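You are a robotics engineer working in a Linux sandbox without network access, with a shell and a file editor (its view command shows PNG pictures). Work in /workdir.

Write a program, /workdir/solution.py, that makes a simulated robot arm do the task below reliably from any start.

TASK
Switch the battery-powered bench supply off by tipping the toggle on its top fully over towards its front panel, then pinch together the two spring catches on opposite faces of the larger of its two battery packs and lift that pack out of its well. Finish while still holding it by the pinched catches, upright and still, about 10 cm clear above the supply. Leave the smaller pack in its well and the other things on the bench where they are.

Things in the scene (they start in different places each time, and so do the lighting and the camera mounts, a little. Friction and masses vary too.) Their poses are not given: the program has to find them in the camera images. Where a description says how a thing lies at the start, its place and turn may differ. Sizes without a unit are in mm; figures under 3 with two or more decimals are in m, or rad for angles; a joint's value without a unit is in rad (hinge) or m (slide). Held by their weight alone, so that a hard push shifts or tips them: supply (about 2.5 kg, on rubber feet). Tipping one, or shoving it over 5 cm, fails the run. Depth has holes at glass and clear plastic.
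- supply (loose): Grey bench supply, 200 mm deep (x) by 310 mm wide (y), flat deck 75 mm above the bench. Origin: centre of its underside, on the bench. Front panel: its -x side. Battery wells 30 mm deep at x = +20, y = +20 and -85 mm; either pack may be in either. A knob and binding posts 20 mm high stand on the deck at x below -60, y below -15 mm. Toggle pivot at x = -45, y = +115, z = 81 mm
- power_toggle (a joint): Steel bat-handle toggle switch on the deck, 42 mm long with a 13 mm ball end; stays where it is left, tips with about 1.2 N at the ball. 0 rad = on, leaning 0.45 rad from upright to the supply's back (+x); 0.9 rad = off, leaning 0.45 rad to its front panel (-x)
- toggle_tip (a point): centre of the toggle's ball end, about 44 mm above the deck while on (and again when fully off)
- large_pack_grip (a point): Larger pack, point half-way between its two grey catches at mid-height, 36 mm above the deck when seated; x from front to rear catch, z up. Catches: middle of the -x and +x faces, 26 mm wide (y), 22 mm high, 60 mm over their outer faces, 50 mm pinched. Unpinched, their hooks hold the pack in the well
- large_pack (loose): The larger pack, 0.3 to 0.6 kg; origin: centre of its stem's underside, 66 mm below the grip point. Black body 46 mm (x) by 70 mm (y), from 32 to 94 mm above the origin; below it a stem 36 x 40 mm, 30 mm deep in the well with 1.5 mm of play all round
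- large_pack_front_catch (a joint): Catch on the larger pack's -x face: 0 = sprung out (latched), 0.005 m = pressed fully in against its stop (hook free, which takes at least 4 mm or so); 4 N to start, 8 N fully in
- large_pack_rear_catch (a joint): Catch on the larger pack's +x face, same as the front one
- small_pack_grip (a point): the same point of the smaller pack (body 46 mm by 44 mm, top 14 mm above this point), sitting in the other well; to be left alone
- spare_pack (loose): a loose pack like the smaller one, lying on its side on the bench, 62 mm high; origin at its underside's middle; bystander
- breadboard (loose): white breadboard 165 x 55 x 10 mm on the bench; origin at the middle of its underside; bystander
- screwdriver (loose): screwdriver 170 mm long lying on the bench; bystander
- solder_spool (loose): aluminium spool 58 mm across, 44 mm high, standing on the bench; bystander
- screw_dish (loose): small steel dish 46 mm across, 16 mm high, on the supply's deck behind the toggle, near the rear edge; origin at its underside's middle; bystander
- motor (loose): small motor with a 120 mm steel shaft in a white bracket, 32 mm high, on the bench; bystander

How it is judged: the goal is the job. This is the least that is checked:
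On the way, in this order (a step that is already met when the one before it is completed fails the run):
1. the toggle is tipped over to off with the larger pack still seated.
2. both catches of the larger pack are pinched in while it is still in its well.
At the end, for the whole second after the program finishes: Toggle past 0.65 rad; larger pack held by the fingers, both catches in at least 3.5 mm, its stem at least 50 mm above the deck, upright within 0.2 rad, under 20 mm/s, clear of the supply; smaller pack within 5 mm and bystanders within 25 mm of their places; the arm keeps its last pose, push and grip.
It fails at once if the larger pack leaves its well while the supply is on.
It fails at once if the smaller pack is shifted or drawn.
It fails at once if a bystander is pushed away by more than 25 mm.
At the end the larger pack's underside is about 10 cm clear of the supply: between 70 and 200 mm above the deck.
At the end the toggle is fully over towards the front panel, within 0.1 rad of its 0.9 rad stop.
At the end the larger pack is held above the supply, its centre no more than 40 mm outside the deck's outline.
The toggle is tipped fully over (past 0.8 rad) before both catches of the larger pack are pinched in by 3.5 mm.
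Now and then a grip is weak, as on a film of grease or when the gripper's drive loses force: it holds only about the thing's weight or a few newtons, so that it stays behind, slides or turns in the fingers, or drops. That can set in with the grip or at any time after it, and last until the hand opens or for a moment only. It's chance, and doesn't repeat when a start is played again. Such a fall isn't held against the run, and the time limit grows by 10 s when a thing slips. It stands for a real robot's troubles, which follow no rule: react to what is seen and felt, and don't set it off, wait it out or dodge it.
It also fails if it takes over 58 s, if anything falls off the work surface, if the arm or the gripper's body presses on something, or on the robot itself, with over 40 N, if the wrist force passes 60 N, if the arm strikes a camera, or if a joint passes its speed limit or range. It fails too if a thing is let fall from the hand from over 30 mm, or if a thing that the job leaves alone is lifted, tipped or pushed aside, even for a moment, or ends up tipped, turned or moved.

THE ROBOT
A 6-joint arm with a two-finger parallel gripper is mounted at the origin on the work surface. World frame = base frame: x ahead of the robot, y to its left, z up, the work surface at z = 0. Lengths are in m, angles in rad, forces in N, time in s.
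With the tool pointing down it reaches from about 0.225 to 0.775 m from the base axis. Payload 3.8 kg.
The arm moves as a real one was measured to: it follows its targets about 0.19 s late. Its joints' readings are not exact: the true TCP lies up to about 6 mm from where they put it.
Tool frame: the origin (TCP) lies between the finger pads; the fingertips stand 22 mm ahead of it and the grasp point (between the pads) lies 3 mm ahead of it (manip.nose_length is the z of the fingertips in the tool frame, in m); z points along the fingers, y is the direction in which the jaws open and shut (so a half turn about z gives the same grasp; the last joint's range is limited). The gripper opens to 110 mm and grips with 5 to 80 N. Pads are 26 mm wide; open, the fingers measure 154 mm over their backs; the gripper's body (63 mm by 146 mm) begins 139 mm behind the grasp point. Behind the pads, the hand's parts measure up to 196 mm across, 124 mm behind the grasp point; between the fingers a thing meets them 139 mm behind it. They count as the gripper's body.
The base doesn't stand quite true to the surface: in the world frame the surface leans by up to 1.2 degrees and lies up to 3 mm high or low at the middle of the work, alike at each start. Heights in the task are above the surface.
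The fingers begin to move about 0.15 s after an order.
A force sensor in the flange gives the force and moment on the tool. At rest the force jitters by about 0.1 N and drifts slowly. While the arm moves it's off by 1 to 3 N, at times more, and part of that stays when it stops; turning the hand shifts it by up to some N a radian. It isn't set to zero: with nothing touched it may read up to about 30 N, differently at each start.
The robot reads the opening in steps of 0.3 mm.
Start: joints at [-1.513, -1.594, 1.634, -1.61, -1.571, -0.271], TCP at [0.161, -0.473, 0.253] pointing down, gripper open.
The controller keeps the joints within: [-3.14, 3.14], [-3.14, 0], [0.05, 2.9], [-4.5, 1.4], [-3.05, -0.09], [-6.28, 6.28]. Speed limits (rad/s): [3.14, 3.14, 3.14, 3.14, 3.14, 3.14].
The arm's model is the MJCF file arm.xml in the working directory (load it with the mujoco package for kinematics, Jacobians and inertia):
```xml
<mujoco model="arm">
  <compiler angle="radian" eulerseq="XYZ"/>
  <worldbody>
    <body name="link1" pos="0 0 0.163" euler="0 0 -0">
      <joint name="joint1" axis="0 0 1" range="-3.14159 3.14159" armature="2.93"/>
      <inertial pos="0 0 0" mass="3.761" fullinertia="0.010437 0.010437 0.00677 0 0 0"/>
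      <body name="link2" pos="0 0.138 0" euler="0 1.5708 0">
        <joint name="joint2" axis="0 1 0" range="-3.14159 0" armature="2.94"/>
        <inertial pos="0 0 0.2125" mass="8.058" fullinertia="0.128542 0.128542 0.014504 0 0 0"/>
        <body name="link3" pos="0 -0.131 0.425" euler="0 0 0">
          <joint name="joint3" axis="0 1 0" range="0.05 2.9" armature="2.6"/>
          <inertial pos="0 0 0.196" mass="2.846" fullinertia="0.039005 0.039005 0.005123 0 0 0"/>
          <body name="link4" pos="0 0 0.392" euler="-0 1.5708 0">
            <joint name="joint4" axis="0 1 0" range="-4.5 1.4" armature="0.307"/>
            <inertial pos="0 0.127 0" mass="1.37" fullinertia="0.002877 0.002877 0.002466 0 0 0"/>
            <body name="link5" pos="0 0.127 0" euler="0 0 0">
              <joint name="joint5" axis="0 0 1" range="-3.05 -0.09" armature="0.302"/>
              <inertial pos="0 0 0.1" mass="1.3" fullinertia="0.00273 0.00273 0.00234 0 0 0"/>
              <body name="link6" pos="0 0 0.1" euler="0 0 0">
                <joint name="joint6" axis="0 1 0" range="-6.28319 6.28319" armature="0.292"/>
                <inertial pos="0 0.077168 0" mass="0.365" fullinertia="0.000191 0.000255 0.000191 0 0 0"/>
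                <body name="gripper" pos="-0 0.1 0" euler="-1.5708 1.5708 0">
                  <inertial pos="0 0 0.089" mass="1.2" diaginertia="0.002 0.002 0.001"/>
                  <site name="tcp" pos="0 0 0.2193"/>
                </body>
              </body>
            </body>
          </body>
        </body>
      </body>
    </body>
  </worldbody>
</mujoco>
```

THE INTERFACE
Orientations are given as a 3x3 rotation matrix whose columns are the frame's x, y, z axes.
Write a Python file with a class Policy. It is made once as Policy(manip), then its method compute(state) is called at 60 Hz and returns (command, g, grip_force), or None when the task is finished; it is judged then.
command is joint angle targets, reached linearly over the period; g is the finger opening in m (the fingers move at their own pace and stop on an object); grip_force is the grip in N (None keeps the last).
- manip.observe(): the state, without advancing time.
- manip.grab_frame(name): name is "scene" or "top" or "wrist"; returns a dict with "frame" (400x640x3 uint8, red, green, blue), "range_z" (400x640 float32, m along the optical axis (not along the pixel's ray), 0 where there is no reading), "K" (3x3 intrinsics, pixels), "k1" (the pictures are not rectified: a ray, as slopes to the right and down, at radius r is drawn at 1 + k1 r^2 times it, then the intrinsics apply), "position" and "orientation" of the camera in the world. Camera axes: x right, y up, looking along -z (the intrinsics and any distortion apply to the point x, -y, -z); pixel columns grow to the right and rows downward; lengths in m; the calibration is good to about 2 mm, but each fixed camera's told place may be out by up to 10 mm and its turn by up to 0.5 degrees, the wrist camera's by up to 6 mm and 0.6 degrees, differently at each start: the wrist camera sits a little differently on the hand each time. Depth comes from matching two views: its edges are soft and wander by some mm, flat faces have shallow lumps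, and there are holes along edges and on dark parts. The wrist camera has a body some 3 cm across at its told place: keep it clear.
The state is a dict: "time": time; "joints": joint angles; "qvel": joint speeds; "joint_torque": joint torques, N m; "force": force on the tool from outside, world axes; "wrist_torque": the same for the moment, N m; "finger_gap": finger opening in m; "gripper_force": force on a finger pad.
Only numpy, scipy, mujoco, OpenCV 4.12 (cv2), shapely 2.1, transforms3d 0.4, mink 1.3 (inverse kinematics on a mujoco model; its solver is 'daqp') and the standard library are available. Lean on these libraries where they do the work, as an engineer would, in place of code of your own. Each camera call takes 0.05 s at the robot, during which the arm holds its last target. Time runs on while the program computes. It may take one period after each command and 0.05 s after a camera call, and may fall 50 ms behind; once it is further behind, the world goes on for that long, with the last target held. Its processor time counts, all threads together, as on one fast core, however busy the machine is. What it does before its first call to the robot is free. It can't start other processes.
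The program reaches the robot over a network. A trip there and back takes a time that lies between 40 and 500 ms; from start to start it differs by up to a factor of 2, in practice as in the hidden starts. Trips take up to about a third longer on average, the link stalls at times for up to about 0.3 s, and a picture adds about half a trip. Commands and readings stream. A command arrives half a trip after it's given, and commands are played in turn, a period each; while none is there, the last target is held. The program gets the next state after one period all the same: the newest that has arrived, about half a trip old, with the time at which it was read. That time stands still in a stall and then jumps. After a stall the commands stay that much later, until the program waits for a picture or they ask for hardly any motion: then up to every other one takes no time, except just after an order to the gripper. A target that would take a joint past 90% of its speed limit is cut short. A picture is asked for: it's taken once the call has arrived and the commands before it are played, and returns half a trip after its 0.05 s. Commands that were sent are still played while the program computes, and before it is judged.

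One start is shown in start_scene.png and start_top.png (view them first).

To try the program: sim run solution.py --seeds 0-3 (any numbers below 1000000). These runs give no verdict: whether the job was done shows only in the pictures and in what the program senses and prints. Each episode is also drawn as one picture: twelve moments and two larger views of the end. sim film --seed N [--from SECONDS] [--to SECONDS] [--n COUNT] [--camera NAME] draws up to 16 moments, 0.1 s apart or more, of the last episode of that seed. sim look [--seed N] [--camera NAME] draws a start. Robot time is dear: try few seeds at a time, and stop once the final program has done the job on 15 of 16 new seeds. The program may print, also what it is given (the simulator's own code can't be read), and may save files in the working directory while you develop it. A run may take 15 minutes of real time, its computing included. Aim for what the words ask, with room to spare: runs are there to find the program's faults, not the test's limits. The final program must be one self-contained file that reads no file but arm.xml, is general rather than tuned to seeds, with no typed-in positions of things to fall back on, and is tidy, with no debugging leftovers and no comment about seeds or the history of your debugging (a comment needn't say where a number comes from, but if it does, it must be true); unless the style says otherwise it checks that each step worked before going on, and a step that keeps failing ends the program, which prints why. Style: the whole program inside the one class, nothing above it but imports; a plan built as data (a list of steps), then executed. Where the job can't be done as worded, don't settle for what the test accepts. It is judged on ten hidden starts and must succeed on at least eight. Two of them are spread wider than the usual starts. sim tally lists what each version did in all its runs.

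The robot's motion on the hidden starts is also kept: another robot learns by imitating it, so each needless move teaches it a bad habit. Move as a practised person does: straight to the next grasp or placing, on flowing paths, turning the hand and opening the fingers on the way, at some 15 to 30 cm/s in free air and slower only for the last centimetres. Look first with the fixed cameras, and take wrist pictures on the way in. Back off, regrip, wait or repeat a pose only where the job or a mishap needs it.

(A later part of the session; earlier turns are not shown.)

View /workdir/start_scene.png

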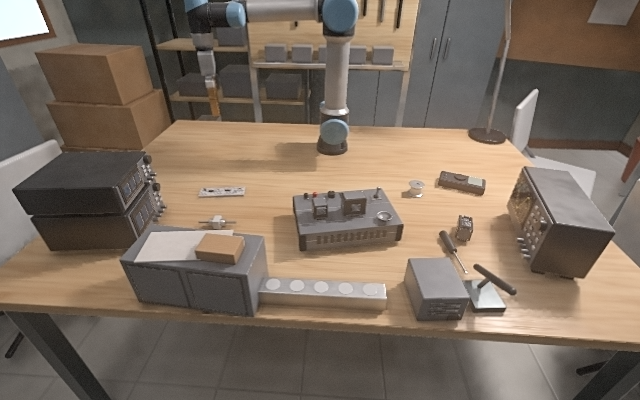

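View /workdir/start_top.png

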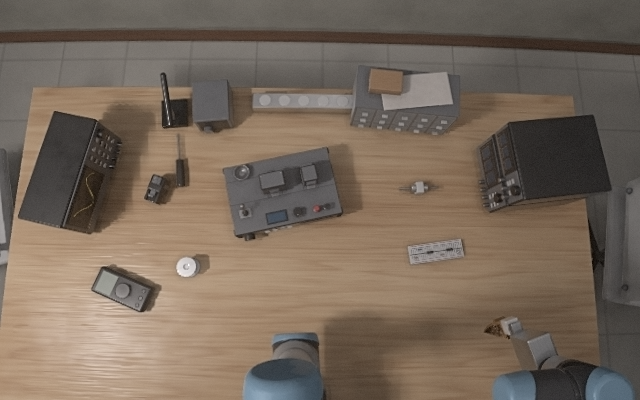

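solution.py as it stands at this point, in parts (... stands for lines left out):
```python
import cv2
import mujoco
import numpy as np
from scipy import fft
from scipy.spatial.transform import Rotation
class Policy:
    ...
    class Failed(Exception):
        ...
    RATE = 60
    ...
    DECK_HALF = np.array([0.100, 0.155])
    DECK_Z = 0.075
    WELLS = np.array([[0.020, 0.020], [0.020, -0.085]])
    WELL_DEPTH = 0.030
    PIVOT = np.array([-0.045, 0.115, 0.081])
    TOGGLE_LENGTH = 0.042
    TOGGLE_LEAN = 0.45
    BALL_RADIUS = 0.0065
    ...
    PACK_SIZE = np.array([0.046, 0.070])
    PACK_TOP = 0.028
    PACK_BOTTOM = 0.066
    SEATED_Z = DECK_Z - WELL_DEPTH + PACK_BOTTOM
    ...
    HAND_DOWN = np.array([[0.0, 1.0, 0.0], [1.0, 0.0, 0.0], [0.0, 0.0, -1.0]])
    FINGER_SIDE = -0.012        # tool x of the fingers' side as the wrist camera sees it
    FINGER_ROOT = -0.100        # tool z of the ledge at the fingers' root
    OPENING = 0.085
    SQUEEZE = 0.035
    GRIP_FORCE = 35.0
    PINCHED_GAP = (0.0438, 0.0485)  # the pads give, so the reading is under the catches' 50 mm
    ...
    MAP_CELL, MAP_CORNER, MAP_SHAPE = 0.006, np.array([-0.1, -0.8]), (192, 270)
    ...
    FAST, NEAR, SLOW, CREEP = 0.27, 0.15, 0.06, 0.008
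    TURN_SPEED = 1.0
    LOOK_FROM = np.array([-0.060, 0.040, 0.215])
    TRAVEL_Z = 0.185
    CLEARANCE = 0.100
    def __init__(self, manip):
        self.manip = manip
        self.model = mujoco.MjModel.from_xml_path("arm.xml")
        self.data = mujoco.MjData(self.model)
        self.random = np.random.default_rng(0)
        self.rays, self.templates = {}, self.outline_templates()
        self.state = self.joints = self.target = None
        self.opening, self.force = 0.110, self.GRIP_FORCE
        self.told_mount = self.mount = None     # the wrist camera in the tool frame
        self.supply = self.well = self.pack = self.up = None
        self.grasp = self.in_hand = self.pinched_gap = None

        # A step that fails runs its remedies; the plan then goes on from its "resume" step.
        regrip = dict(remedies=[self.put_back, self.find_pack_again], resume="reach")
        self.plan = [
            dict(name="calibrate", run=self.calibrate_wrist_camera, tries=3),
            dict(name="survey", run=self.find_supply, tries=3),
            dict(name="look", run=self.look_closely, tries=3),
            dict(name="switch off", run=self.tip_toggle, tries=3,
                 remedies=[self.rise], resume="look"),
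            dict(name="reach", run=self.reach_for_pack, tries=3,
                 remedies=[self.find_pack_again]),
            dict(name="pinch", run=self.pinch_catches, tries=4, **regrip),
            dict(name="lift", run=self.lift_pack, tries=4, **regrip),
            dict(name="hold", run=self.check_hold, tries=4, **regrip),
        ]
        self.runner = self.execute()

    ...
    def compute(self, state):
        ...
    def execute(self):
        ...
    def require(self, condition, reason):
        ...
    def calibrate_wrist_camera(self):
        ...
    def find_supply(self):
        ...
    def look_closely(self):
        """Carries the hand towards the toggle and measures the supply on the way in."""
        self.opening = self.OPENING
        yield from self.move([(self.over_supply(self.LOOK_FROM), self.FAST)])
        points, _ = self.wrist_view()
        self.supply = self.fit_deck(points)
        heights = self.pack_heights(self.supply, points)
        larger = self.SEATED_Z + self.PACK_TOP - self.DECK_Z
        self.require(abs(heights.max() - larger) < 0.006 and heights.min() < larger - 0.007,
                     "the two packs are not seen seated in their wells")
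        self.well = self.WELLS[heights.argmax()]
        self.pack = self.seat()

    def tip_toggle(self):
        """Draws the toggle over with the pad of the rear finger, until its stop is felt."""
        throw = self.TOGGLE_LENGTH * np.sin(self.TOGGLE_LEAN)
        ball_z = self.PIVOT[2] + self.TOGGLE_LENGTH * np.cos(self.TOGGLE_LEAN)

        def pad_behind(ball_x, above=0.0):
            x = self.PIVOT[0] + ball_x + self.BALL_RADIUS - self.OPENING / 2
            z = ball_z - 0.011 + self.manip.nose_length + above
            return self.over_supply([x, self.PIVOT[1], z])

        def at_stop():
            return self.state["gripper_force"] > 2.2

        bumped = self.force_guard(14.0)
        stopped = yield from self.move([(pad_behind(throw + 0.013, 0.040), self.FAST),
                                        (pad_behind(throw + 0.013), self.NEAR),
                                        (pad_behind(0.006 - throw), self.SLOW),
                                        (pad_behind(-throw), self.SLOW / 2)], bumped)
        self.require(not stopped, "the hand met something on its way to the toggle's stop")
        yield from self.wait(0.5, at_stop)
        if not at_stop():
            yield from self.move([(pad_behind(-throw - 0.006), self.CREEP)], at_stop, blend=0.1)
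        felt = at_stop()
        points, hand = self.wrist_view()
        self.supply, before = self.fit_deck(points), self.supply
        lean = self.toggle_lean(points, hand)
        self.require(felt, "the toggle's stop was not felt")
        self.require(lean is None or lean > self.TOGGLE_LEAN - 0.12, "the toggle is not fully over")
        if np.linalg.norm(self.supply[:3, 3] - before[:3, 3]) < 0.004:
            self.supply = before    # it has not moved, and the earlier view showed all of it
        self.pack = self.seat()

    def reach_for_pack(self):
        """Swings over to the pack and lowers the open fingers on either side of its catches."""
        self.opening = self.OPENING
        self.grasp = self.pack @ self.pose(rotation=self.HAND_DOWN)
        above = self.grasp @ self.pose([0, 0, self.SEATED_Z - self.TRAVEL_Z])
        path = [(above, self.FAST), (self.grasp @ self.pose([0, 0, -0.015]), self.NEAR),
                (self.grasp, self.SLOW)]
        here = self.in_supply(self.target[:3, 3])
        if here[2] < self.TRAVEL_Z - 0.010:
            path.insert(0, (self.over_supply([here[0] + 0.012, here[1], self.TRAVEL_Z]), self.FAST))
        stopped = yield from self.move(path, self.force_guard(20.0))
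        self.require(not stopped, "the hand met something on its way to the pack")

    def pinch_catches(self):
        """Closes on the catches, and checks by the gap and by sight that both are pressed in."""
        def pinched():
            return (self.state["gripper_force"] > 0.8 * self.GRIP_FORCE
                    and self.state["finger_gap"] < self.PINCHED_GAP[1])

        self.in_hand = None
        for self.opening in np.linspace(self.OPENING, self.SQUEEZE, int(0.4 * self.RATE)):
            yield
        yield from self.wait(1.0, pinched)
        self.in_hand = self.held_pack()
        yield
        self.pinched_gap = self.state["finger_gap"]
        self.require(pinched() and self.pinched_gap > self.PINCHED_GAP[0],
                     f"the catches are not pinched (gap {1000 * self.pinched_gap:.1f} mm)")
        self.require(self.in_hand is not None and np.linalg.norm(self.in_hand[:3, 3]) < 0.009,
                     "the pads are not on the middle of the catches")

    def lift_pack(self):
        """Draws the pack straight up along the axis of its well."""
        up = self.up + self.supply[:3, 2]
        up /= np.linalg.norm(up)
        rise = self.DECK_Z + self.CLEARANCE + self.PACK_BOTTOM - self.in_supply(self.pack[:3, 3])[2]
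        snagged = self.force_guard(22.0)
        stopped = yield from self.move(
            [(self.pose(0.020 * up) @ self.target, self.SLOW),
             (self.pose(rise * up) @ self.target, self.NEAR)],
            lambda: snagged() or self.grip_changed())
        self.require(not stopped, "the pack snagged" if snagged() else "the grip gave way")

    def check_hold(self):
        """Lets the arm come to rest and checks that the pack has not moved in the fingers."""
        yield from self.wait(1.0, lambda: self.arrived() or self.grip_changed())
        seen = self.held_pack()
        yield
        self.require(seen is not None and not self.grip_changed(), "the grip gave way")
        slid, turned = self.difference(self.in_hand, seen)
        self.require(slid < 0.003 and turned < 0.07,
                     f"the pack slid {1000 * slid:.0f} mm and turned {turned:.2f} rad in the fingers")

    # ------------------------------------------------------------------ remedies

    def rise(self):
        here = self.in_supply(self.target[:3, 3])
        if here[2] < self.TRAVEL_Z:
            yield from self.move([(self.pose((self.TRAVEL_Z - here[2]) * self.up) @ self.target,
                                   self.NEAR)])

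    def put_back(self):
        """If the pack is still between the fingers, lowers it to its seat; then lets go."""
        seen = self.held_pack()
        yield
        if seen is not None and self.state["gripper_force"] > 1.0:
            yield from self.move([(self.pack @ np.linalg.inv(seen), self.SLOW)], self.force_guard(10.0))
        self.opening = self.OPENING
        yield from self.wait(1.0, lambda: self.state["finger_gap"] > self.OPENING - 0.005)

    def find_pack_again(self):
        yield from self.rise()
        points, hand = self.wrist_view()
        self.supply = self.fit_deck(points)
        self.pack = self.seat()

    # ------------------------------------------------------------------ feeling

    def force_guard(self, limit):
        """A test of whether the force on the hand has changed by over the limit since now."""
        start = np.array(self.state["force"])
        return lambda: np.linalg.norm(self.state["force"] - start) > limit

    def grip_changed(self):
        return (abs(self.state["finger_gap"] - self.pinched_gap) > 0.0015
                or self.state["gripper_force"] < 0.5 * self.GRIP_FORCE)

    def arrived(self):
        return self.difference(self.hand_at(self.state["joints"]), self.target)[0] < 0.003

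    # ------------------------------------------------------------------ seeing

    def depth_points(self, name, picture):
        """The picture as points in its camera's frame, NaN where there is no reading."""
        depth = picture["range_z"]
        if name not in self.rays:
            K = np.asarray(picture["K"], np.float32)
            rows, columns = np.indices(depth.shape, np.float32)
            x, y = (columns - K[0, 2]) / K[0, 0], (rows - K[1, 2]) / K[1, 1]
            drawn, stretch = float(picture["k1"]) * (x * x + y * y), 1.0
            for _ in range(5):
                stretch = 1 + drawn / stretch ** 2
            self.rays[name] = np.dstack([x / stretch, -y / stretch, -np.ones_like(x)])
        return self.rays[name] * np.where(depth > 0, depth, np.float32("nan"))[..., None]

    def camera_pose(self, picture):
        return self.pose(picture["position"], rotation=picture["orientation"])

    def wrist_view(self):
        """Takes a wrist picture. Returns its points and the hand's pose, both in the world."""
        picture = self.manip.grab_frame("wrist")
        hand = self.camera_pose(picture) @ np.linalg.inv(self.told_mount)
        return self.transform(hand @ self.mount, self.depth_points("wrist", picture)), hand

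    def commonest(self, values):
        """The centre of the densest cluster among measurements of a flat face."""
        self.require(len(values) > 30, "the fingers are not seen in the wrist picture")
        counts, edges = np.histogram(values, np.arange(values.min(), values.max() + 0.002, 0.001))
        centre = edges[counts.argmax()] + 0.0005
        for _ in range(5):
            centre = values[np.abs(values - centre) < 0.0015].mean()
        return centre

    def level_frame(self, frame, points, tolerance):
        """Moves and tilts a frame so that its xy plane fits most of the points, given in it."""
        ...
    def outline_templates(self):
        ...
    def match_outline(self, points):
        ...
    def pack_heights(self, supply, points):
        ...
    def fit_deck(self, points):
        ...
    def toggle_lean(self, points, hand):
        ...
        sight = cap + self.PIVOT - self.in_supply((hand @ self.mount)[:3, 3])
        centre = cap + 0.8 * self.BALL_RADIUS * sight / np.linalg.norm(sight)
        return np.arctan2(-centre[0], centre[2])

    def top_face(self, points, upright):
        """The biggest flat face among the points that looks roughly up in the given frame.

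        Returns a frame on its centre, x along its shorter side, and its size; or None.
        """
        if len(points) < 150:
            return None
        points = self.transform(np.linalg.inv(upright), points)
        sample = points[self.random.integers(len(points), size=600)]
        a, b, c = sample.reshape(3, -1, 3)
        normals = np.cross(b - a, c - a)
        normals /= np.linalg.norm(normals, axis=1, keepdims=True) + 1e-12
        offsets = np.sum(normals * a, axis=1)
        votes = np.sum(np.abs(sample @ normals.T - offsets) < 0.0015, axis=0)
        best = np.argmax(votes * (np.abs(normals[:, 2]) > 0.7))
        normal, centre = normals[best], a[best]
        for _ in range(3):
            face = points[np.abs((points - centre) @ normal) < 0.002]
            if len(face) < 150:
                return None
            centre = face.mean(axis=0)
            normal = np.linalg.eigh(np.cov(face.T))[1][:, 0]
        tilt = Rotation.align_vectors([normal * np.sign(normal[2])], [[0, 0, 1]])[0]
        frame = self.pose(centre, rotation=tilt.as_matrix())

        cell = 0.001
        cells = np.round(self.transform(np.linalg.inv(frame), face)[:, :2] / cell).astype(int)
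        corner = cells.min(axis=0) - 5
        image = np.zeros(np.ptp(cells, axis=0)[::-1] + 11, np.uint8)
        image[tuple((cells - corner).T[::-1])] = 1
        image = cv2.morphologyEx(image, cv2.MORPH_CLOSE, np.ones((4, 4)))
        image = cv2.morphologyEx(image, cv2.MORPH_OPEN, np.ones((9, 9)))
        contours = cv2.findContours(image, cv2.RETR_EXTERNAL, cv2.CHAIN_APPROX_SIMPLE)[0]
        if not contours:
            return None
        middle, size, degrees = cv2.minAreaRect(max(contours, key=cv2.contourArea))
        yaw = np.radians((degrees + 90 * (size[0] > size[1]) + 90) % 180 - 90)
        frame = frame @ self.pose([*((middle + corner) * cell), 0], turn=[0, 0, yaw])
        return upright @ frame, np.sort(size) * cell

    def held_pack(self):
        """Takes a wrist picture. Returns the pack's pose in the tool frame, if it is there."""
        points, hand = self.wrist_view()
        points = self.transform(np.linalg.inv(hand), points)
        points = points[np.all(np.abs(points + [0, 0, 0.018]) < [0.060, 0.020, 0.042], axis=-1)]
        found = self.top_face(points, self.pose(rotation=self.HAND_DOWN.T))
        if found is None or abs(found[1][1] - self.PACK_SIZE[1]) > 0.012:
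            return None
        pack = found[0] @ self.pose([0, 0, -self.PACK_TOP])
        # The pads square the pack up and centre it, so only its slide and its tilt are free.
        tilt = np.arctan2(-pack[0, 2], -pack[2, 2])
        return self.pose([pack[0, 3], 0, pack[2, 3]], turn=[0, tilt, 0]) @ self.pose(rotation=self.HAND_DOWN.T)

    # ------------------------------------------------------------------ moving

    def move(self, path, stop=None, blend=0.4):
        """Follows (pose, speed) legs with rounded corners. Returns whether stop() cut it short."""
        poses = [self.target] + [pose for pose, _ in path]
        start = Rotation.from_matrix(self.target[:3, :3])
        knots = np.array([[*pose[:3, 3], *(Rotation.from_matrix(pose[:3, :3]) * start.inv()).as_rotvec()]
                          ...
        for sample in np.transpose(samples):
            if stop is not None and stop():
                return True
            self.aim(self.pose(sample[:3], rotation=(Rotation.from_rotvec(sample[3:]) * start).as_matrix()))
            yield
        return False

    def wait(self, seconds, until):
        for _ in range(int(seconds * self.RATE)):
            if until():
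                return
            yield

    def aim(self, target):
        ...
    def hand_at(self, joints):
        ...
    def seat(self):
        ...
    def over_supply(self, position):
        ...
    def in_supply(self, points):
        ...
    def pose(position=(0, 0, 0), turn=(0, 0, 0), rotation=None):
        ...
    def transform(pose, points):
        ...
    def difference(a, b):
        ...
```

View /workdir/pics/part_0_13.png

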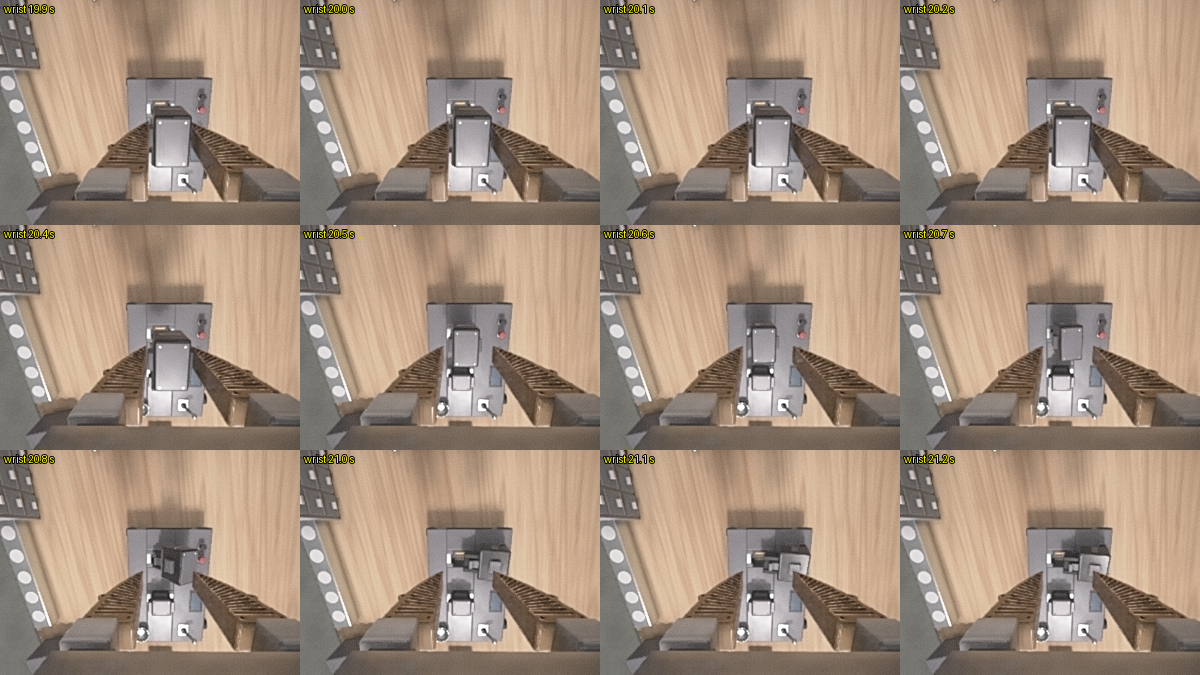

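```bash
cd /workdir; python - <<'E'
s=open('solution.py').read()
def between(a,b,new):
    global s
    i=s.index(a);j=s.index(b,i);s=s[:i]+new+s[j:]
between('    def reach_for_pack','    def pinch_catches','''    def reach_for_pack(self):
        """Swings over to the pack and lowers the open fingers on either side of its catches."""
        self.opening = self.OPENING
        grasp = self.pack @ self.pose(rotation=self.HAND_DOWN)
        above = grasp @ self.pose([0, 0, self.SEATED_Z - self.TRAVEL_Z])
        path = [(grasp @ self.pose([0, 0, -0.015]), self.NEAR), (grasp, self.SLOW)]
        offset = np.linalg.inv(grasp) @ self.target
        if np.hypot(*offset[:2, 3]) > 0.008 or self.difference(grasp, self.target)[1] > 0.15:
            path.insert(0, (above, self.FAST))
            x, y, z = self.in_supply(self.target[:3, 3])
            if z < self.TRAVEL_Z - 0.010:   # ease off the toggle, then rise clear of the packs
                path[:0] = [(self.over_supply([x + 0.005, y, z + 0.003]), self.SLOW),
                            (self.over_supply([x + 0.015, y, self.TRAVEL_Z]), self.FAST)]
        elif offset[2, 3] > -0.015:
            del path[0]
        touched = yield from self.feel_along(path, 20.0)
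        self.require(not touched, "the hand met something on its way to the pack")

''')
between('    def pinch_catches','    # ------------------------------------------------------------------ seeing','''    def pinch_catches(self):
        """Closes on the catches, and checks by the gap and by sight that both are pressed in."""
        for self.opening in np.linspace(self.OPENING, self.SQUEEZE, int(0.4 * self.RATE)):
            yield
        yield from self.wait(1.0, self.pinched)
        yield from self.look_at_grip()
        self.require(self.pinched(),
                     f"the catches are not pinched (gap {1000 * self.state['finger_gap']:.1f} mm)")
        self.require(self.well_held(), "the pads are not on the middle of the catches")

    def lift_pack(self):
        """Draws the pack straight up, and checks at rest that it is steady in the fingers."""
        x, y, z = self.in_supply(self.pack[:3, 3])
        up = self.up + self.supply[:3, 2]
        up /= np.linalg.norm(up)
        rise = self.DECK_Z + self.CLEARANCE + self.PACK_BOTTOM - z
        facing = self.supply[:3, :3].T @ self.pack[:3, 0]
        upright = self.supply @ self.pose([x, y, z], turn=[0, 0, np.arctan2(facing[1], facing[0])])
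        raised = self.pose(rise * up) @ upright
        inward = np.clip([x, y], 0.010 - self.DECK_HALF, self.DECK_HALF - 0.010) - [x, y]
        goal = self.pose(self.supply[:3, :2] @ inward) @ raised
        grasp = self.pose(rotation=self.HAND_DOWN)
        path = [(self.pose(0.020 * up) @ self.target, self.SLOW), (raised @ grasp, self.NEAR),
                (goal @ grasp, self.NEAR)]

        snagged = self.force_guard(22.0)
        for _ in range(2):
            before = self.in_hand
            stopped = yield from self.move(path, lambda: snagged() or not self.pinched())
            self.require(not snagged(), "the pack snagged")
            yield from self.wait(1.0, lambda: self.arrived() or not self.pinched())
            yield from self.look_at_grip()
            self.require(self.well_held(), "the pack slipped in the fingers")
            slid, turned = self.difference(before, self.in_hand)
            if not stopped and slid < 0.003 and turned < 0.05:
                return
            # The grip gave a little but holds again: finish the lift with the pack as it sits now.
            path = [(pose @ np.linalg.inv(self.in_hand), self.NEAR) for pose in (raised, goal)]
            path = path if stopped else path[1:]
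        raise self.Failed("the pack keeps sliding in the fingers")

    # ------------------------------------------------------------------ remedies

    def rise(self):
        """Raises the hand until its fingers are clear of everything on the deck."""
        lacking = self.LOOK_FROM[2] - self.in_supply(self.target[:3, 3])[2]
        if lacking > 0:
            yield from self.move([(self.pose(lacking * self.up) @ self.target, self.NEAR)])

    def put_back(self):
        """If the pack is still in the fingers, lowers it to where it came from; then lets go."""
        if self.in_hand is None:
            yield from self.look_at_grip()
        in_well = self.difference(self.pack, self.seat())[0] < self.WELL_DEPTH - 0.005
        if in_well:     # with their catches out, the hooks stop the stem about half-way in
            rest = self.seat() @ self.pose([0, 0, 0.020])
            touch = self.seat() @ self.pose([0, 0, self.WELL_DEPTH])
        else:
            rest, touch = self.pack @ self.pose([0, 0, -0.003]), self.pack
        for pose, margin, speed in ((touch, 0.025, self.FAST), (touch, 0.004, self.SLOW),
                                    (rest, 0.0, 2 * self.CREEP)):
            if self.in_hand is None or self.state["gripper_force"] < 0.5:
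                break
            goal = pose @ self.pose([0, 0, margin]) @ np.linalg.inv(self.in_hand)
            if (self.target - goal)[:3, 3] @ self.up < 0:
                continue
            if (yield from self.feel_along([(goal, speed)], 10.0)):
                break
            yield from self.wait(0.5, self.arrived)
            if speed == self.FAST:
                yield from self.look_at_grip()
        self.opening, self.in_hand = self.OPENING, None
        yield from self.wait(1.5, lambda: self.state["finger_gap"] > self.OPENING - 0.002)

    def find_pack_again(self):
        """Looks for the pack from where the hand is, and failing that from higher up."""
        yield from self.wait(0.5, self.arrived)
        pack = self.standing_pack(*self.wrist_view())
        if pack is None:
            yield from self.rise()
            yield from self.wait(0.5, self.arrived)
            pack = self.standing_pack(*self.wrist_view())
        self.require(pack is not None, "the larger pack is not seen standing upright")
        self.pack = pack

    # ------------------------------------------------------------------ feeling

    def force_guard(self, limit):
        """A test of whether the force on the hand has changed by over the limit since now."""
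        start = np.array(self.state["force"])
        return lambda: np.linalg.norm(self.state["force"] - start) > limit

    def pinched(self):
        return (self.PINCHED_GAP[0] < self.state["finger_gap"] < self.PINCHED_GAP[1]
                and self.state["gripper_force"] > 0.6 * self.GRIP_FORCE)

    def well_held(self):
        """Whether the pack was last seen with its catches under the pads, and is still pinched."""
        if self.in_hand is None or not self.pinched():
            return False
        sideways, _, down = self.in_hand[:3, 3]
        return abs(sideways) < 0.009 and -0.009 < down < 0.014 and abs(self.in_hand[0, 2]) < 0.3

    def arrived(self):
        return self.difference(self.hand_at(self.state["joints"]), self.target)[0] < 0.003

''')
between('    def held_pack','    # ------------------------------------------------------------------ moving','''    def look_at_grip(self):
        """Measures the pack's pose in the tool frame; None if it is not between the fingers."""
        points, hand = self.wrist_view()
        x, y, z = cv2.split(self.transform(np.linalg.inv(hand), points))
        between = (np.abs(x) < 0.060) & (np.abs(y) < 0.020) & (np.abs(z + 0.018) < 0.042)
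        face, size = self.top_face(points[between], hand @ self.pose(rotation=self.HAND_DOWN.T))
        self.in_hand = None
        if abs(size[1] - self.PACK_SIZE[1]) < 0.012:
            # The pads square the pack up and centre it, so only its slide and its tilt are free.
            pack = np.linalg.inv(hand) @ face @ self.pose([0, 0, -self.PACK_TOP])
            tilt = np.arctan2(-pack[0, 2], -pack[2, 2])
            self.in_hand = (self.pose([pack[0, 3], 0, pack[2, 3]], turn=[0, tilt, 0])
                            @ self.pose(rotation=self.HAND_DOWN.T))
        yield

    def loose_points(self, points, hand):
        """The points over and around the supply that are not the hand, deck or smaller pack."""
        tool = self.transform(np.linalg.inv(hand), points)
        finger = (tool[..., 2] < -0.070) | (
            (tool[..., 2] < self.manip.nose_length + 0.010) & (np.abs(tool[..., 0]) < 0.020)
            & (np.abs(tool[..., 1]) > self.state["finger_gap"] / 2 - 0.005))
        x, y, z = cv2.split(self.in_supply(points))
        other = max(self.WELLS, key=lambda well: np.linalg.norm(well - self.well))
        smaller = (np.abs(x - other[0]) < 0.034) & (np.abs(y - other[1]) < 0.026) & (z < 0.131)
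        on_deck = (np.abs(x) < self.DECK_HALF[0] + 0.03) & (np.abs(y) < self.DECK_HALF[1] + 0.03)
        return points[on_deck & (z > self.DECK_Z + 0.028) & ~finger & ~smaller]

    def standing_pack(self, points, hand):
        """The pose of the larger pack if it is seen standing, in its well or not; else None."""
        face, size = self.top_face(self.loose_points(points, hand), self.supply)
        if np.any(np.abs(size + 0.002 - self.PACK_SIZE) > 0.007) or face[:3, 2] @ self.up < 0.9:
            return None
        return face @ self.pose([0, 0, -self.PACK_TOP])

''')
s=s.replace('''        Returns a frame on its centre, x along its shorter side, and its size; or None.
        """
        if len(points) < 150:
            return None
''','''        Returns a frame on its centre, x along its shorter side, and its size (zero if none).
        """
        nothing = upright, np.zeros(2)
        if len(points) < 150:
            return nothing
''').replace('''            if len(face) < 150:
                return None''','''            if len(face) < 150:
                return nothing''').replace('''        if not contours:
            return None''','''        if not contours:
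            return nothing''')
s=s.replace('''    def wait(self, seconds''','''    def feel_along(self, path, limit):
        """Moves, but falls back to where the hand is if it meets a force. Returns whether it did."""
        touched = yield from self.move(path, self.force_guard(limit))
        if touched:
            yield from self.move([(self.hand_at(self.state["joints"]), self.FAST)], blend=0.1)
        return touched

    def wait(self, seconds''')
s=s.replace('''        bumped = self.force_guard(14.0)
        stopped = yield from self.move([(pad_behind(throw + 0.013, 0.040), self.FAST),
                                        (pad_behind(throw + 0.013), self.NEAR),
                                        (pad_behind(0.006 - throw), self.SLOW),
                                        (pad_behind(-throw), self.SLOW / 2)], bumped)
        self.require(not stopped,''','''        touched = yield from self.feel_along([(pad_behind(throw + 0.013, 0.040), self.FAST),
                                              (pad_behind(throw + 0.013), self.NEAR),
                                              (pad_behind(0.006 - throw), self.SLOW),
                                              (pad_behind(-throw), self.SLOW / 2)], 14.0)
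        self.require(not touched,''')
s=s.replace('''            dict(name="hold", run=self.check_hold, tries=4, **regrip),
''','').replace("        self.grasp = self.in_hand = self.pinched_gap = None\n","        self.in_hand = None                     # the pack in the tool frame\n")
s=s.replace('''        yield from self.wait(1.0, lambda: self.arrived() or not self.pinched())
''','XX')
open('solution.py','w').write(s.replace('    XX','            yield from self.wait(1.0, lambda: self.arrived() or not self.pinched())\n'))
w=open('dev/wrap.txt').read()
i=w.index('    def held_pack');j=w.index('    def inject')
w=w[:i]+'''    def look_at_grip(s):
        t=s.state['time'];yield from super().look_at_grip();r=s.in_hand;print('held',None if r is None else (np.round(r[:3,3]*1000,1),round(float(r[0,2]),3)),'gap',round(s.state['finger_gap']*1000,1),'F',round(s.state['gripper_force']),'t',t,'z',round(s.in_supply(s.target[:3,3])[2]*1000))
    def standing_pack(s,*a):
        r=super().standing_pack(*a);print('standing',None if r is None else (np.round(s.in_supply(r[:3,3])*1000,1),np.round((s.supply[:3,:3].T@r[:3,:3])[[0,1,1],[2,2,0]],3)));return r
'''+w[j:]
open('dev/wrap.txt','w').write(w)
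E
grep -n -B2 -A2 "self.arrived() or" solution.py; cat solution.py dev/wrap.txt > dev/logged.py; sim run dev/logged.py --seeds 20-27 | grep -v drawn
```

```text
251-            stopped = yield from self.move(path, lambda: snagged() or not self.pinched())
252-            self.require(not snagged(), "the pack snagged")
253:            yield from self.wait(1.0, lambda: self.arrived() or not self.pinched())
254-            yield from self.look_at_grip()
255-            self.require(self.well_held(), "the pack slipped in the fingers")
seed 20: ran (11.7 s)
  peaks (forces smoothed over 0.04 s; joint_speed as a share of its limit): {'wrist_N': 5.84, 'joint_speed': 0.25}
  printed:
    lean 0.4406945861747233 t 5.425
    held (array([ 0.2,  0. , -0.3]), -0.006) gap 45.3 F 35 t 8.1417 z 111
    held (array([-0.6,  0. , -0.2]), -0.007) gap 45.3 F 35 t 10.05 z 241
    Done: the supply is off and the larger pack is held above it.
    /workdir/data/r_598_-108.pkl yaw 0.01 [0.02 0.02]
seed 21: ran (11.51 s)
  peaks (forces smoothed over 0.04 s; joint_speed as a share of its limit): {'wrist_N': 8.58, 'joint_speed': 0.3}
  printed:
    lean 0.458153299489641 t 5.475
    held (array([-0.1,  0. , -1.2]), -0.005) gap 45.3 F 35 t 8.1167 z 111
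    held (array([-0.8,  0. , -1. ]), -0.005) gap 45.3 F 35 t 9.975 z 241
    Done: the supply is off and the larger pack is held above it.
    /workdir/data/r_562_89.pkl yaw -0.25 [0.02 0.02]
seed 22: ran (11.99 s)
  peaks (forces smoothed over 0.04 s; joint_speed as a share of its limit): {'wrist_N': 9.75, 'joint_speed': 0.23}
  printed:
    lean 0.4279960524610856 t 5.5417
    held (array([0.9, 0. , 0.2]), -0.006) gap 45.3 F 35 t 8.5583 z 111
    held (array([0.9, 0. , 0.4]), -0.005) gap 45.3 F 35 t 10.4083 z 241
    Done: the supply is off and the larger pack is held above it.
    /workdir/data/r_647_-23.pkl yaw 0.13 [ 0.02  -0.085]
seed 23: ran (12.3 s)
  peaks (forces smoothed over 0.04 s; joint_speed as a share of its limit): {'wrist_N': 7.03, 'joint_speed': 0.26}
  printed:
    lean 0.43491987343862604 t 5.625
    held (array([-0.4,  0. , -0.2]), -0.003) gap 45.3 F 35 t 8.7333 z 111
    held (array([-0.5,  0. , -0.1]), -0.003) gap 45.3 F 35 t 10.725 z 241
    Done: the supply is off and the larger pack is held above it.
    /workdir/data/r_692_12.pkl yaw -0.24 [ 0.02  -0.085]
seed 24: ran (12.48 s)
  peaks (forces smoothed over 0.04 s; joint_speed as a share of its limit): {'wrist_N': 10.27, 'joint_speed': 0.25}
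  printed:
    lean 0.45067307104525844 t 6.025
    held (array([1.2, 0. , 1. ]), -0.006) gap 45.3 F 35 t 9.0083 z 111
    held (array([1.1, 0. , 1.1]), -0.006) gap 45.3 F 35 t 10.8667 z 241
    Done: the supply is off and the larger pack is held above it.
    /workdir/data/r_628_-21.pkl yaw 0.00 [ 0.02  -0.085]
seed 25: ran (11.93 s, 0.14 s of it while the program computed)
  peaks (forces smoothed over 0.04 s; joint_speed as a share of its limit): {'wrist_N': 6.1, 'joint_speed': 0.26}
  printed:
    lean 0.4457995078359054 t 5.3
    held (array([0.1, 0. , 1.1]), -0.005) gap 45.3 F 35 t 8.3333 z 111
    held (array([-0.2,  0. ,  1.2]), -0.003) gap 45.3 F 35 t 10.2667 z 241
    Done: the supply is off and the larger pack is held above it.
    /workdir/data/r_563_-114.pkl yaw -0.08 [ 0.02  -0.085]
seed 26: ran (12.89 s)
  peaks (forces smoothed over 0.04 s; joint_speed as a share of its limit): {'wrist_N': 10.58, 'joint_speed': 0.26}
  printed:
    lean 0.4431861416505824 t 6.625
    held (array([ 0.7,  0. , -0.1]), -0.007) gap 45.3 F 35 t 9.3333 z 111
    held (array([0.6, 0. , 0. ]), -0.005) gap 45.3 F 35 t 11.25 z 241
    Done: the supply is off and the larger pack is held above it.
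    /workdir/data/r_640_121.pkl yaw -0.05 [0.02 0.02]
seed 27: ran (11.83 s)
  peaks (forces smoothed over 0.04 s; joint_speed as a share of its limit): {'wrist_N': 10.45, 'joint_speed': 0.29}
  printed:
    lean 0.44208859490603286 t 5.3
    held (array([ 0.3,  0. , -0.2]), -0.005) gap 45.3 F 35 t 8.3583 z 111
    held (array([-0.2,  0. , -0.2]), -0.005) gap 45.3 F 35 t 10.2917 z 241
    Done: the supply is off and the larger pack is held above it.
    /workdir/data/r_533_35.pkl yaw -0.11 [ 0.02  -0.085]
8 run
```

```bash
cd /workdir; cat > dev/inj2.txt <<'E'
_Q=Policy
class Policy(_Q):
    TAG='i'+'MODE'
    n=0;over=False
    def inject(s,r):
        q,g,f=r;mode='MODE'
        if s.over or s.supply is None: return r
        z=s.in_supply(s.target[:3,3])[2]
        start={'weak':0,'behind':.1115,'fade':.19,'brief':.17,'drop':.19,'slide':.2,'late':.2405}[mode]
        if s.n==0 and not(g<.05 and z>start): return r
        s.n+=1
        if g>.08: s.over=True;return r
        if mode in('weak','fade'): return q,g,5
        if mode=='behind': return (q,.064,f) if s.n<55 else r
        if mode=='brief': return (q,.0595,f) if s.n<7 else r
        if mode=='slide': return (q,.0595,f) if s.n<10 else r
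        if mode in('drop','late'): return (q,.066,f) if s.n<25 else r
E
cat > dev/inj.sh <<'E'
m=$1; (cat solution.py dev/wrap.txt; sed "s/MODE/$m/g" dev/inj2.txt) > dev/t_$m.py; echo "== $m"; sim run dev/t_$m.py --seeds $2 | grep -v 'drawn\|printed\|lean'
E
bash dev/inj.sh weak 20; bash dev/inj.sh behind 21; bash dev/inj.sh fade 22; bash dev/inj.sh brief 23; bash dev/inj.sh slide 24; bash dev/inj.sh drop 25-26
```

```text
== weak
seed 20: ran (14.49 s)
  peaks (forces smoothed over 0.04 s; joint_speed as a share of its limit): {'wrist_N': 5.85, 'joint_speed': 0.25}
    held (array([ 0.1,  0. , -0.5]), -0.006) gap 56.5 F 5 t 8.9 z 111
    9.2 s: step 'pinch' failed: the catches are not pinched (gap 56.5 mm)
    standing (array([ 21.5,  20.1, 111.6]), array([ 0.002, -0.006,  0.   ]))
    held (array([-0. ,  0. ,  0.3]), -0.001) gap 45.3 F 35 t 10.9 z 112
    held (array([-0.6,  0. ,  0.3]), 0.001) gap 45.3 F 35 t 12.825 z 241
    Done: the supply is off and the larger pack is held above it.
    /workdir/data/iweak_598_-108.pkl yaw 0.01 [0.02 0.02]
1 run
== behind
seed 21: ran (13.82 s)
  peaks (forces smoothed over 0.04 s; joint_speed as a share of its limit): {'wrist_N': 8.58, 'joint_speed': 0.3}
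    held (array([-0.1,  0. , -1.2]), -0.005) gap 45.3 F 35 t 8.1167 z 111
    held (array([-0.1,  0. , -1.2]), -0.005) gap 63.3 F 0 t 8.7 z 121
    8.9 s: step 'lift' failed: the pack slipped in the fingers
    standing (array([ 20.1,  20.1, 112.4]), array([ 0.002, -0.006,  0.   ]))
    held (array([-0.3,  0. ,  0.3]), 0.001) gap 45.3 F 35 t 10.5 z 112
    held (array([-0.5,  0. ,  0.4]), -0.0) gap 45.3 F 35 t 12.2917 z 241
    Done: the supply is off and the larger pack is held above it.
    /workdir/data/ibehind_562_89.pkl yaw -0.25 [0.02 0.02]
1 run
== fade
seed 22: ran (17.97 s)
  peaks (forces smoothed over 0.04 s; joint_speed as a share of its limit): {'wrist_N': 9.75, 'joint_speed': 0.23}
    held (array([0.9, 0. , 0.2]), -0.006) gap 45.3 F 35 t 8.5583 z 111
    held (array([1. , 0. , 1.6]), -0.005) gap 56.2 F 5 t 9.775 z 205
    10.0 s: step 'lift' failed: the pack slipped in the fingers
    held (array([0.9, 0. , 1.6]), -0.002) gap 56.2 F 5 t 10.675 z 168
    standing (array([ 20.9, -85. , 127. ]), array([ 0.002, -0.009,  0.   ]))
    held (array([-0.2,  0. ,  0.6]), 0.003) gap 45.3 F 35 t 14.6417 z 127
    held (array([-0.2,  0. ,  0.6]), 0.003) gap 45.3 F 35 t 16.3917 z 241
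    Done: the supply is off and the larger pack is held above it.
    /workdir/data/ifade_647_-23.pkl yaw 0.13 [ 0.02  -0.085]
1 run
== brief
seed 23: ran (12.68 s)
  peaks (forces smoothed over 0.04 s; joint_speed as a share of its limit): {'wrist_N': 7.03, 'joint_speed': 0.26}
    held (array([-0.4,  0. , -0.2]), -0.003) gap 45.3 F 35 t 8.7333 z 111
    held (array([-0.4,  0. , -0.2]), -0.002) gap 45.3 F 35 t 10.125 z 207
    held (array([-0.3,  0. ,  0.2]), -0.003) gap 45.3 F 35 t 11.1083 z 241
    Done: the supply is off and the larger pack is held above it.
    /workdir/data/ibrief_692_12.pkl yaw -0.24 [ 0.02  -0.085]
1 run
== slide
seed 24: ran (12.82 s)
  peaks (forces smoothed over 0.04 s; joint_speed as a share of its limit): {'wrist_N': 10.27, 'joint_speed': 0.25}
    held (array([1.2, 0. , 1. ]), -0.006) gap 45.3 F 35 t 9.0083 z 111
    held (array([1.3, 0. , 1. ]), -0.004) gap 45.3 F 35 t 10.4667 z 236
    held (array([1.1, 0. , 1.3]), -0.004) gap 45.3 F 35 t 11.2083 z 242
    Done: the supply is off and the larger pack is held above it.
    /workdir/data/islide_628_-21.pkl yaw 0.00 [ 0.02  -0.085]
1 run
== drop
seed 25: ran (15.84 s)
  peaks (forces smoothed over 0.04 s; joint_speed as a share of its limit): {'wrist_N': 9.87, 'joint_speed': 0.26}
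    held (array([0.2, 0. , 1.1]), -0.004) gap 45.3 F 35 t 8.15 z 111
    held (array([ 0.6,  0. , 16.1]), -0.004) gap 65.8 F 0 t 9.6083 z 231
    9.8 s: step 'lift' failed: the pack slipped in the fingers
    standing (array([ 22.7, -86. , 126.1]), array([-0.   , -0.001, -0.   ]))
    held (array([1.4, 0. , 0.4]), -0.004) gap 45.3 F 35 t 12.3667 z 126
    held (array([1.4, 0. , 0.5]), -0.004) gap 45.3 F 35 t 14.1833 z 241
    Done: the supply is off and the larger pack is held above it.
    /workdir/data/idrop_563_-114.pkl yaw -0.08 [ 0.02  -0.085]
seed 26: ran (16.92 s)
  peaks (forces smoothed over 0.04 s; joint_speed as a share of its limit): {'wrist_N': 10.58, 'joint_speed': 0.26}
    held (array([ 0.7,  0. , -0.1]), -0.007) gap 45.3 F 35 t 9.3333 z 111
    held (array([ 0.1,  0. , 15.9]), -0.006) gap 65.8 F 0 t 10.7583 z 231
    11.0 s: step 'lift' failed: the pack slipped in the fingers
    standing (array([ 23. ,  21.1, 127.2]), array([ 0.   , -0.004,  0.   ]))
    held (array([-0.1,  0. ,  0.3]), -0.001) gap 45.3 F 35 t 13.4833 z 127
    held (array([-0.2,  0. ,  0.3]), -0.001) gap 45.3 F 35 t 15.2833 z 241
    Done: the supply is off and the larger pack is held above it.
    /workdir/data/idrop_640_121.pkl yaw -0.05 [0.02 0.02]
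2 run
```

```bash
cd /workdir; python - <<'E'
s=open('solution.py').read()
def between(a,b,new):
    global s
    i=s.index(a);j=s.index(b,i);s=s[:i]+new+s[j:]
def rep(a,b):
    global s
    assert s.count(a)==1,a
    s=s.replace(a,b)
between('    def lift_pack','    # ------------------------------------------------------------------ remedies','''    def lift_pack(self):
        """Draws the pack straight up, and checks at rest that it is steady in the fingers."""
        x, y, z = self.in_supply(self.pack[:3, 3])
        rise = self.DECK_Z + self.CLEARANCE + self.PACK_BOTTOM - z
        facing = self.supply[:3, :3].T @ self.pack[:3, 0]
        upright = self.supply @ self.pose([x, y, z], turn=[0, 0, np.arctan2(facing[1], facing[0])])
        goal = self.pose(rise * self.up) @ upright
        path = [(self.pose(0.020 * self.up) @ self.target, self.SLOW),
                (goal @ self.pose(rotation=self.HAND_DOWN), self.NEAR)]
        snagged = self.force_guard(22.0)
        for _ in range(2):
            before = self.in_hand
            stopped = yield from self.move(path, lambda: snagged() or not self.pinched())
            if snagged():
                yield from self.fall_back()
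                raise self.Failed("the pack snagged")
            yield from self.wait(1.0, lambda: self.arrived() or not self.pinched())
            yield from self.look_at_grip()
            self.require(self.well_held(), "the pack slipped in the fingers")
            sank = self.in_hand[2, 3] - before[2, 3]
            if not stopped and sank < 0.001 and self.difference(before, self.in_hand)[1] < 0.04:
                return
            # The grip gave a little but holds again: finish the lift with the pack as it sits now.
            path = [(goal @ np.linalg.inv(self.in_hand), self.NEAR)]
        raise self.Failed("the pack keeps sliding in the fingers")

''')
rep('''        self.well = self.WELLS[heights.argmax()]
''','''        self.well = self.WELLS[heights.argmax()]
        self.up = self.up + self.supply[:3, 2]      # the two cameras' estimates, averaged
        self.up /= np.linalg.norm(self.up)
''')
between('    def rise','    def put_back','''    def rise_to(self, position):
        """Raises the hand clear of everything on the deck and takes it to a place to look from."""
        lacking = max(0.0, position[2] - self.in_supply(self.target[:3, 3])[2])
        yield from self.move([(self.pose(lacking * self.up) @ self.target, self.NEAR),
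                              (self.over_supply(position), self.NEAR)])

    def leave_toggle(self):
        yield from self.rise_to(self.LOOK_FROM)

''')
rep("remedies=[self.rise]","remedies=[self.leave_toggle]")
rep("            yield from self.rise()\n","            yield from self.rise_to([*self.well, self.LOOK_FROM[2]])\n")
rep("and failing that from higher up","and failing that from above its well")
rep("self.feel_along(path, 20.0)","self.feel_along(path, 25.0)")
rep('''            yield from self.move([(self.hand_at(self.state["joints"]), self.FAST)], blend=0.1)
        return touched
''','''            yield from self.fall_back()
        return touched

    def fall_back(self):
        """Withdraws the target, which runs ahead of the arm, to where the hand really is."""
        yield from self.move([(self.hand_at(self.state["joints"]), self.FAST)], blend=0.1)
''')
rep('"""Moves, but falls back to where the hand is if it meets a force. Returns whether it did."""','"""Moves, but falls back if the hand meets a force over the limit. Returns whether it did."""')
open('solution.py','w').write(s)
E
cat > dev/reach.py <<'E'
import numpy as np,sys,pickle,glob
sys.path.insert(0,'.')
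from solution import Policy
class M:
    nose_length=.022
    def grab_frame(s,n): return s.f
m=M();P=Policy(m);q0=np.array([-1.513,-1.594,1.634,-1.61,-1.571,-.271])
for x,y,yaw in [(x,y,a) for x in(.36,.42,.7,.73,.76) for y in(-.2,.2) for a in(-.7,.7)]:
    P.joints=q0.copy();P.target=P.hand_at(q0);P.supply=P.pose([x,y,0],turn=[0,0,yaw]);out=[]
    try:
        vm=0;q3=9
        for p in([-.06,.04,.215],[-.05,.115,.13],[-.1,.115,.13],[.02,.02,.185],[.02,.02,.241],[.02,-.085,.185],[.02,-.085,.241]):
            q=P.joints
            for _ in P.move([(P.over_supply(p),P.FAST)]): vm=max(vm,abs(P.joints-q).max()*60);q=P.joints;q3=min(q3,q[2])
        print(x,y,yaw,'vmax %.2f q3min %.2f'%(vm,q3))
    except P.Failed as e: print(x,y,yaw,p,e,np.hypot(*P.target[:2,3]))
for p in sorted(glob.glob('data/r_*')):
    d=pickle.load(open(p,'rb'));m.f=d['pics'][1][2];list(P.find_supply());D=np.linalg.inv(d['S'])@P.supply
    l=d['log'];L=(l[:,4:7]-d['o'])@d['R']
    print(p,np.round(D[:3,3]*1000,1),round(D[1,0],3),'push end',round(L[L[:,2]<.135,0].min()*1000,1),'F',l[l[:,12]>.08,11].max().round(1))
E
python dev/reach.py
```

```text
0.36 -0.2 -0.7 vmax 1.45 q3min 1.63
0.36 -0.2 0.7 vmax 0.82 q3min 1.63
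0.36 0.2 -0.7 vmax 1.44 q3min 1.63
0.36 0.2 0.7 vmax 1.18 q3min 1.63
0.42 -0.2 -0.7 vmax 1.35 q3min 1.63
0.42 -0.2 0.7 vmax 0.75 q3min 1.53
0.42 0.2 -0.7 vmax 1.31 q3min 1.63
0.42 0.2 0.7 vmax 1.01 q3min 1.63
0.7 -0.2 -0.7 vmax 1.01 q3min 0.78
0.7 -0.2 0.7 vmax 1.07 q3min 0.36
0.7 0.2 -0.7 vmax 1.20 q3min 0.77
0.7 0.2 0.7 vmax 1.11 q3min 0.60
0.73 -0.2 -0.7 vmax 0.99 q3min 0.60
0.73 -0.2 0.7 [0.02, -0.085, 0.241] the pose is out of reach 0.8388424761089986
0.73 0.2 -0.7 vmax 1.39 q3min 0.59
0.73 0.2 0.7 vmax 1.22 q3min 0.31
0.76 -0.2 -0.7 vmax 1.30 q3min 0.33
0.76 -0.2 0.7 [0.02, -0.085, 0.185] the pose is out of reach 0.8378837189773533
0.76 0.2 -0.7 vmax 1.79 q3min 0.31
0.76 0.2 0.7 [0.02, -0.085, 0.241] the pose is out of reach 0.8431240921802597
data/r_462_58.pkl [-1.7 12.9  2.6] -0.006 push end -101.2 F 4.2
data/r_501_76.pkl [ 9.1 13.   4.1] -0.009 push end -99.3 F 3.3
data/r_531_94.pkl [-8.7  3.5 -7.5] 0.025 push end -99.3 F 3.9
data/r_533_35.pkl [7.9 6.  1.7] 0.002 push end -99.3 F 4.5
data/r_559_-136.pkl [-1.2  8.5 -6.7] 0.001 push end -99.3 F 2.4
data/r_562_89.pkl [ 5.5 18.7  5.2] -0.014 push end -99.3 F 3.7
data/r_563_-114.pkl [ -9.8   3.3 -15.7] 0.078 push end -99.3 F 2.5
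data/r_598_-108.pkl [-1.9 -2.4  9. ] -0.013 push end -99.3 F 2.5
data/r_628_-21.pkl [-14.2  19.2   0. ] -0.001 push end -101.3 F 4.4
data/r_640_121.pkl [-14.6   8.6 -13. ] 0.052 push end -102.1 F 4.6
data/r_647_-23.pkl [-3.   3.4  1.6] -0.027 push end -99.3 F 4.3
data/r_692_12.pkl [ 0.5 -2.3 -3.8] 0.027 push end -99.3 F 3.0
```

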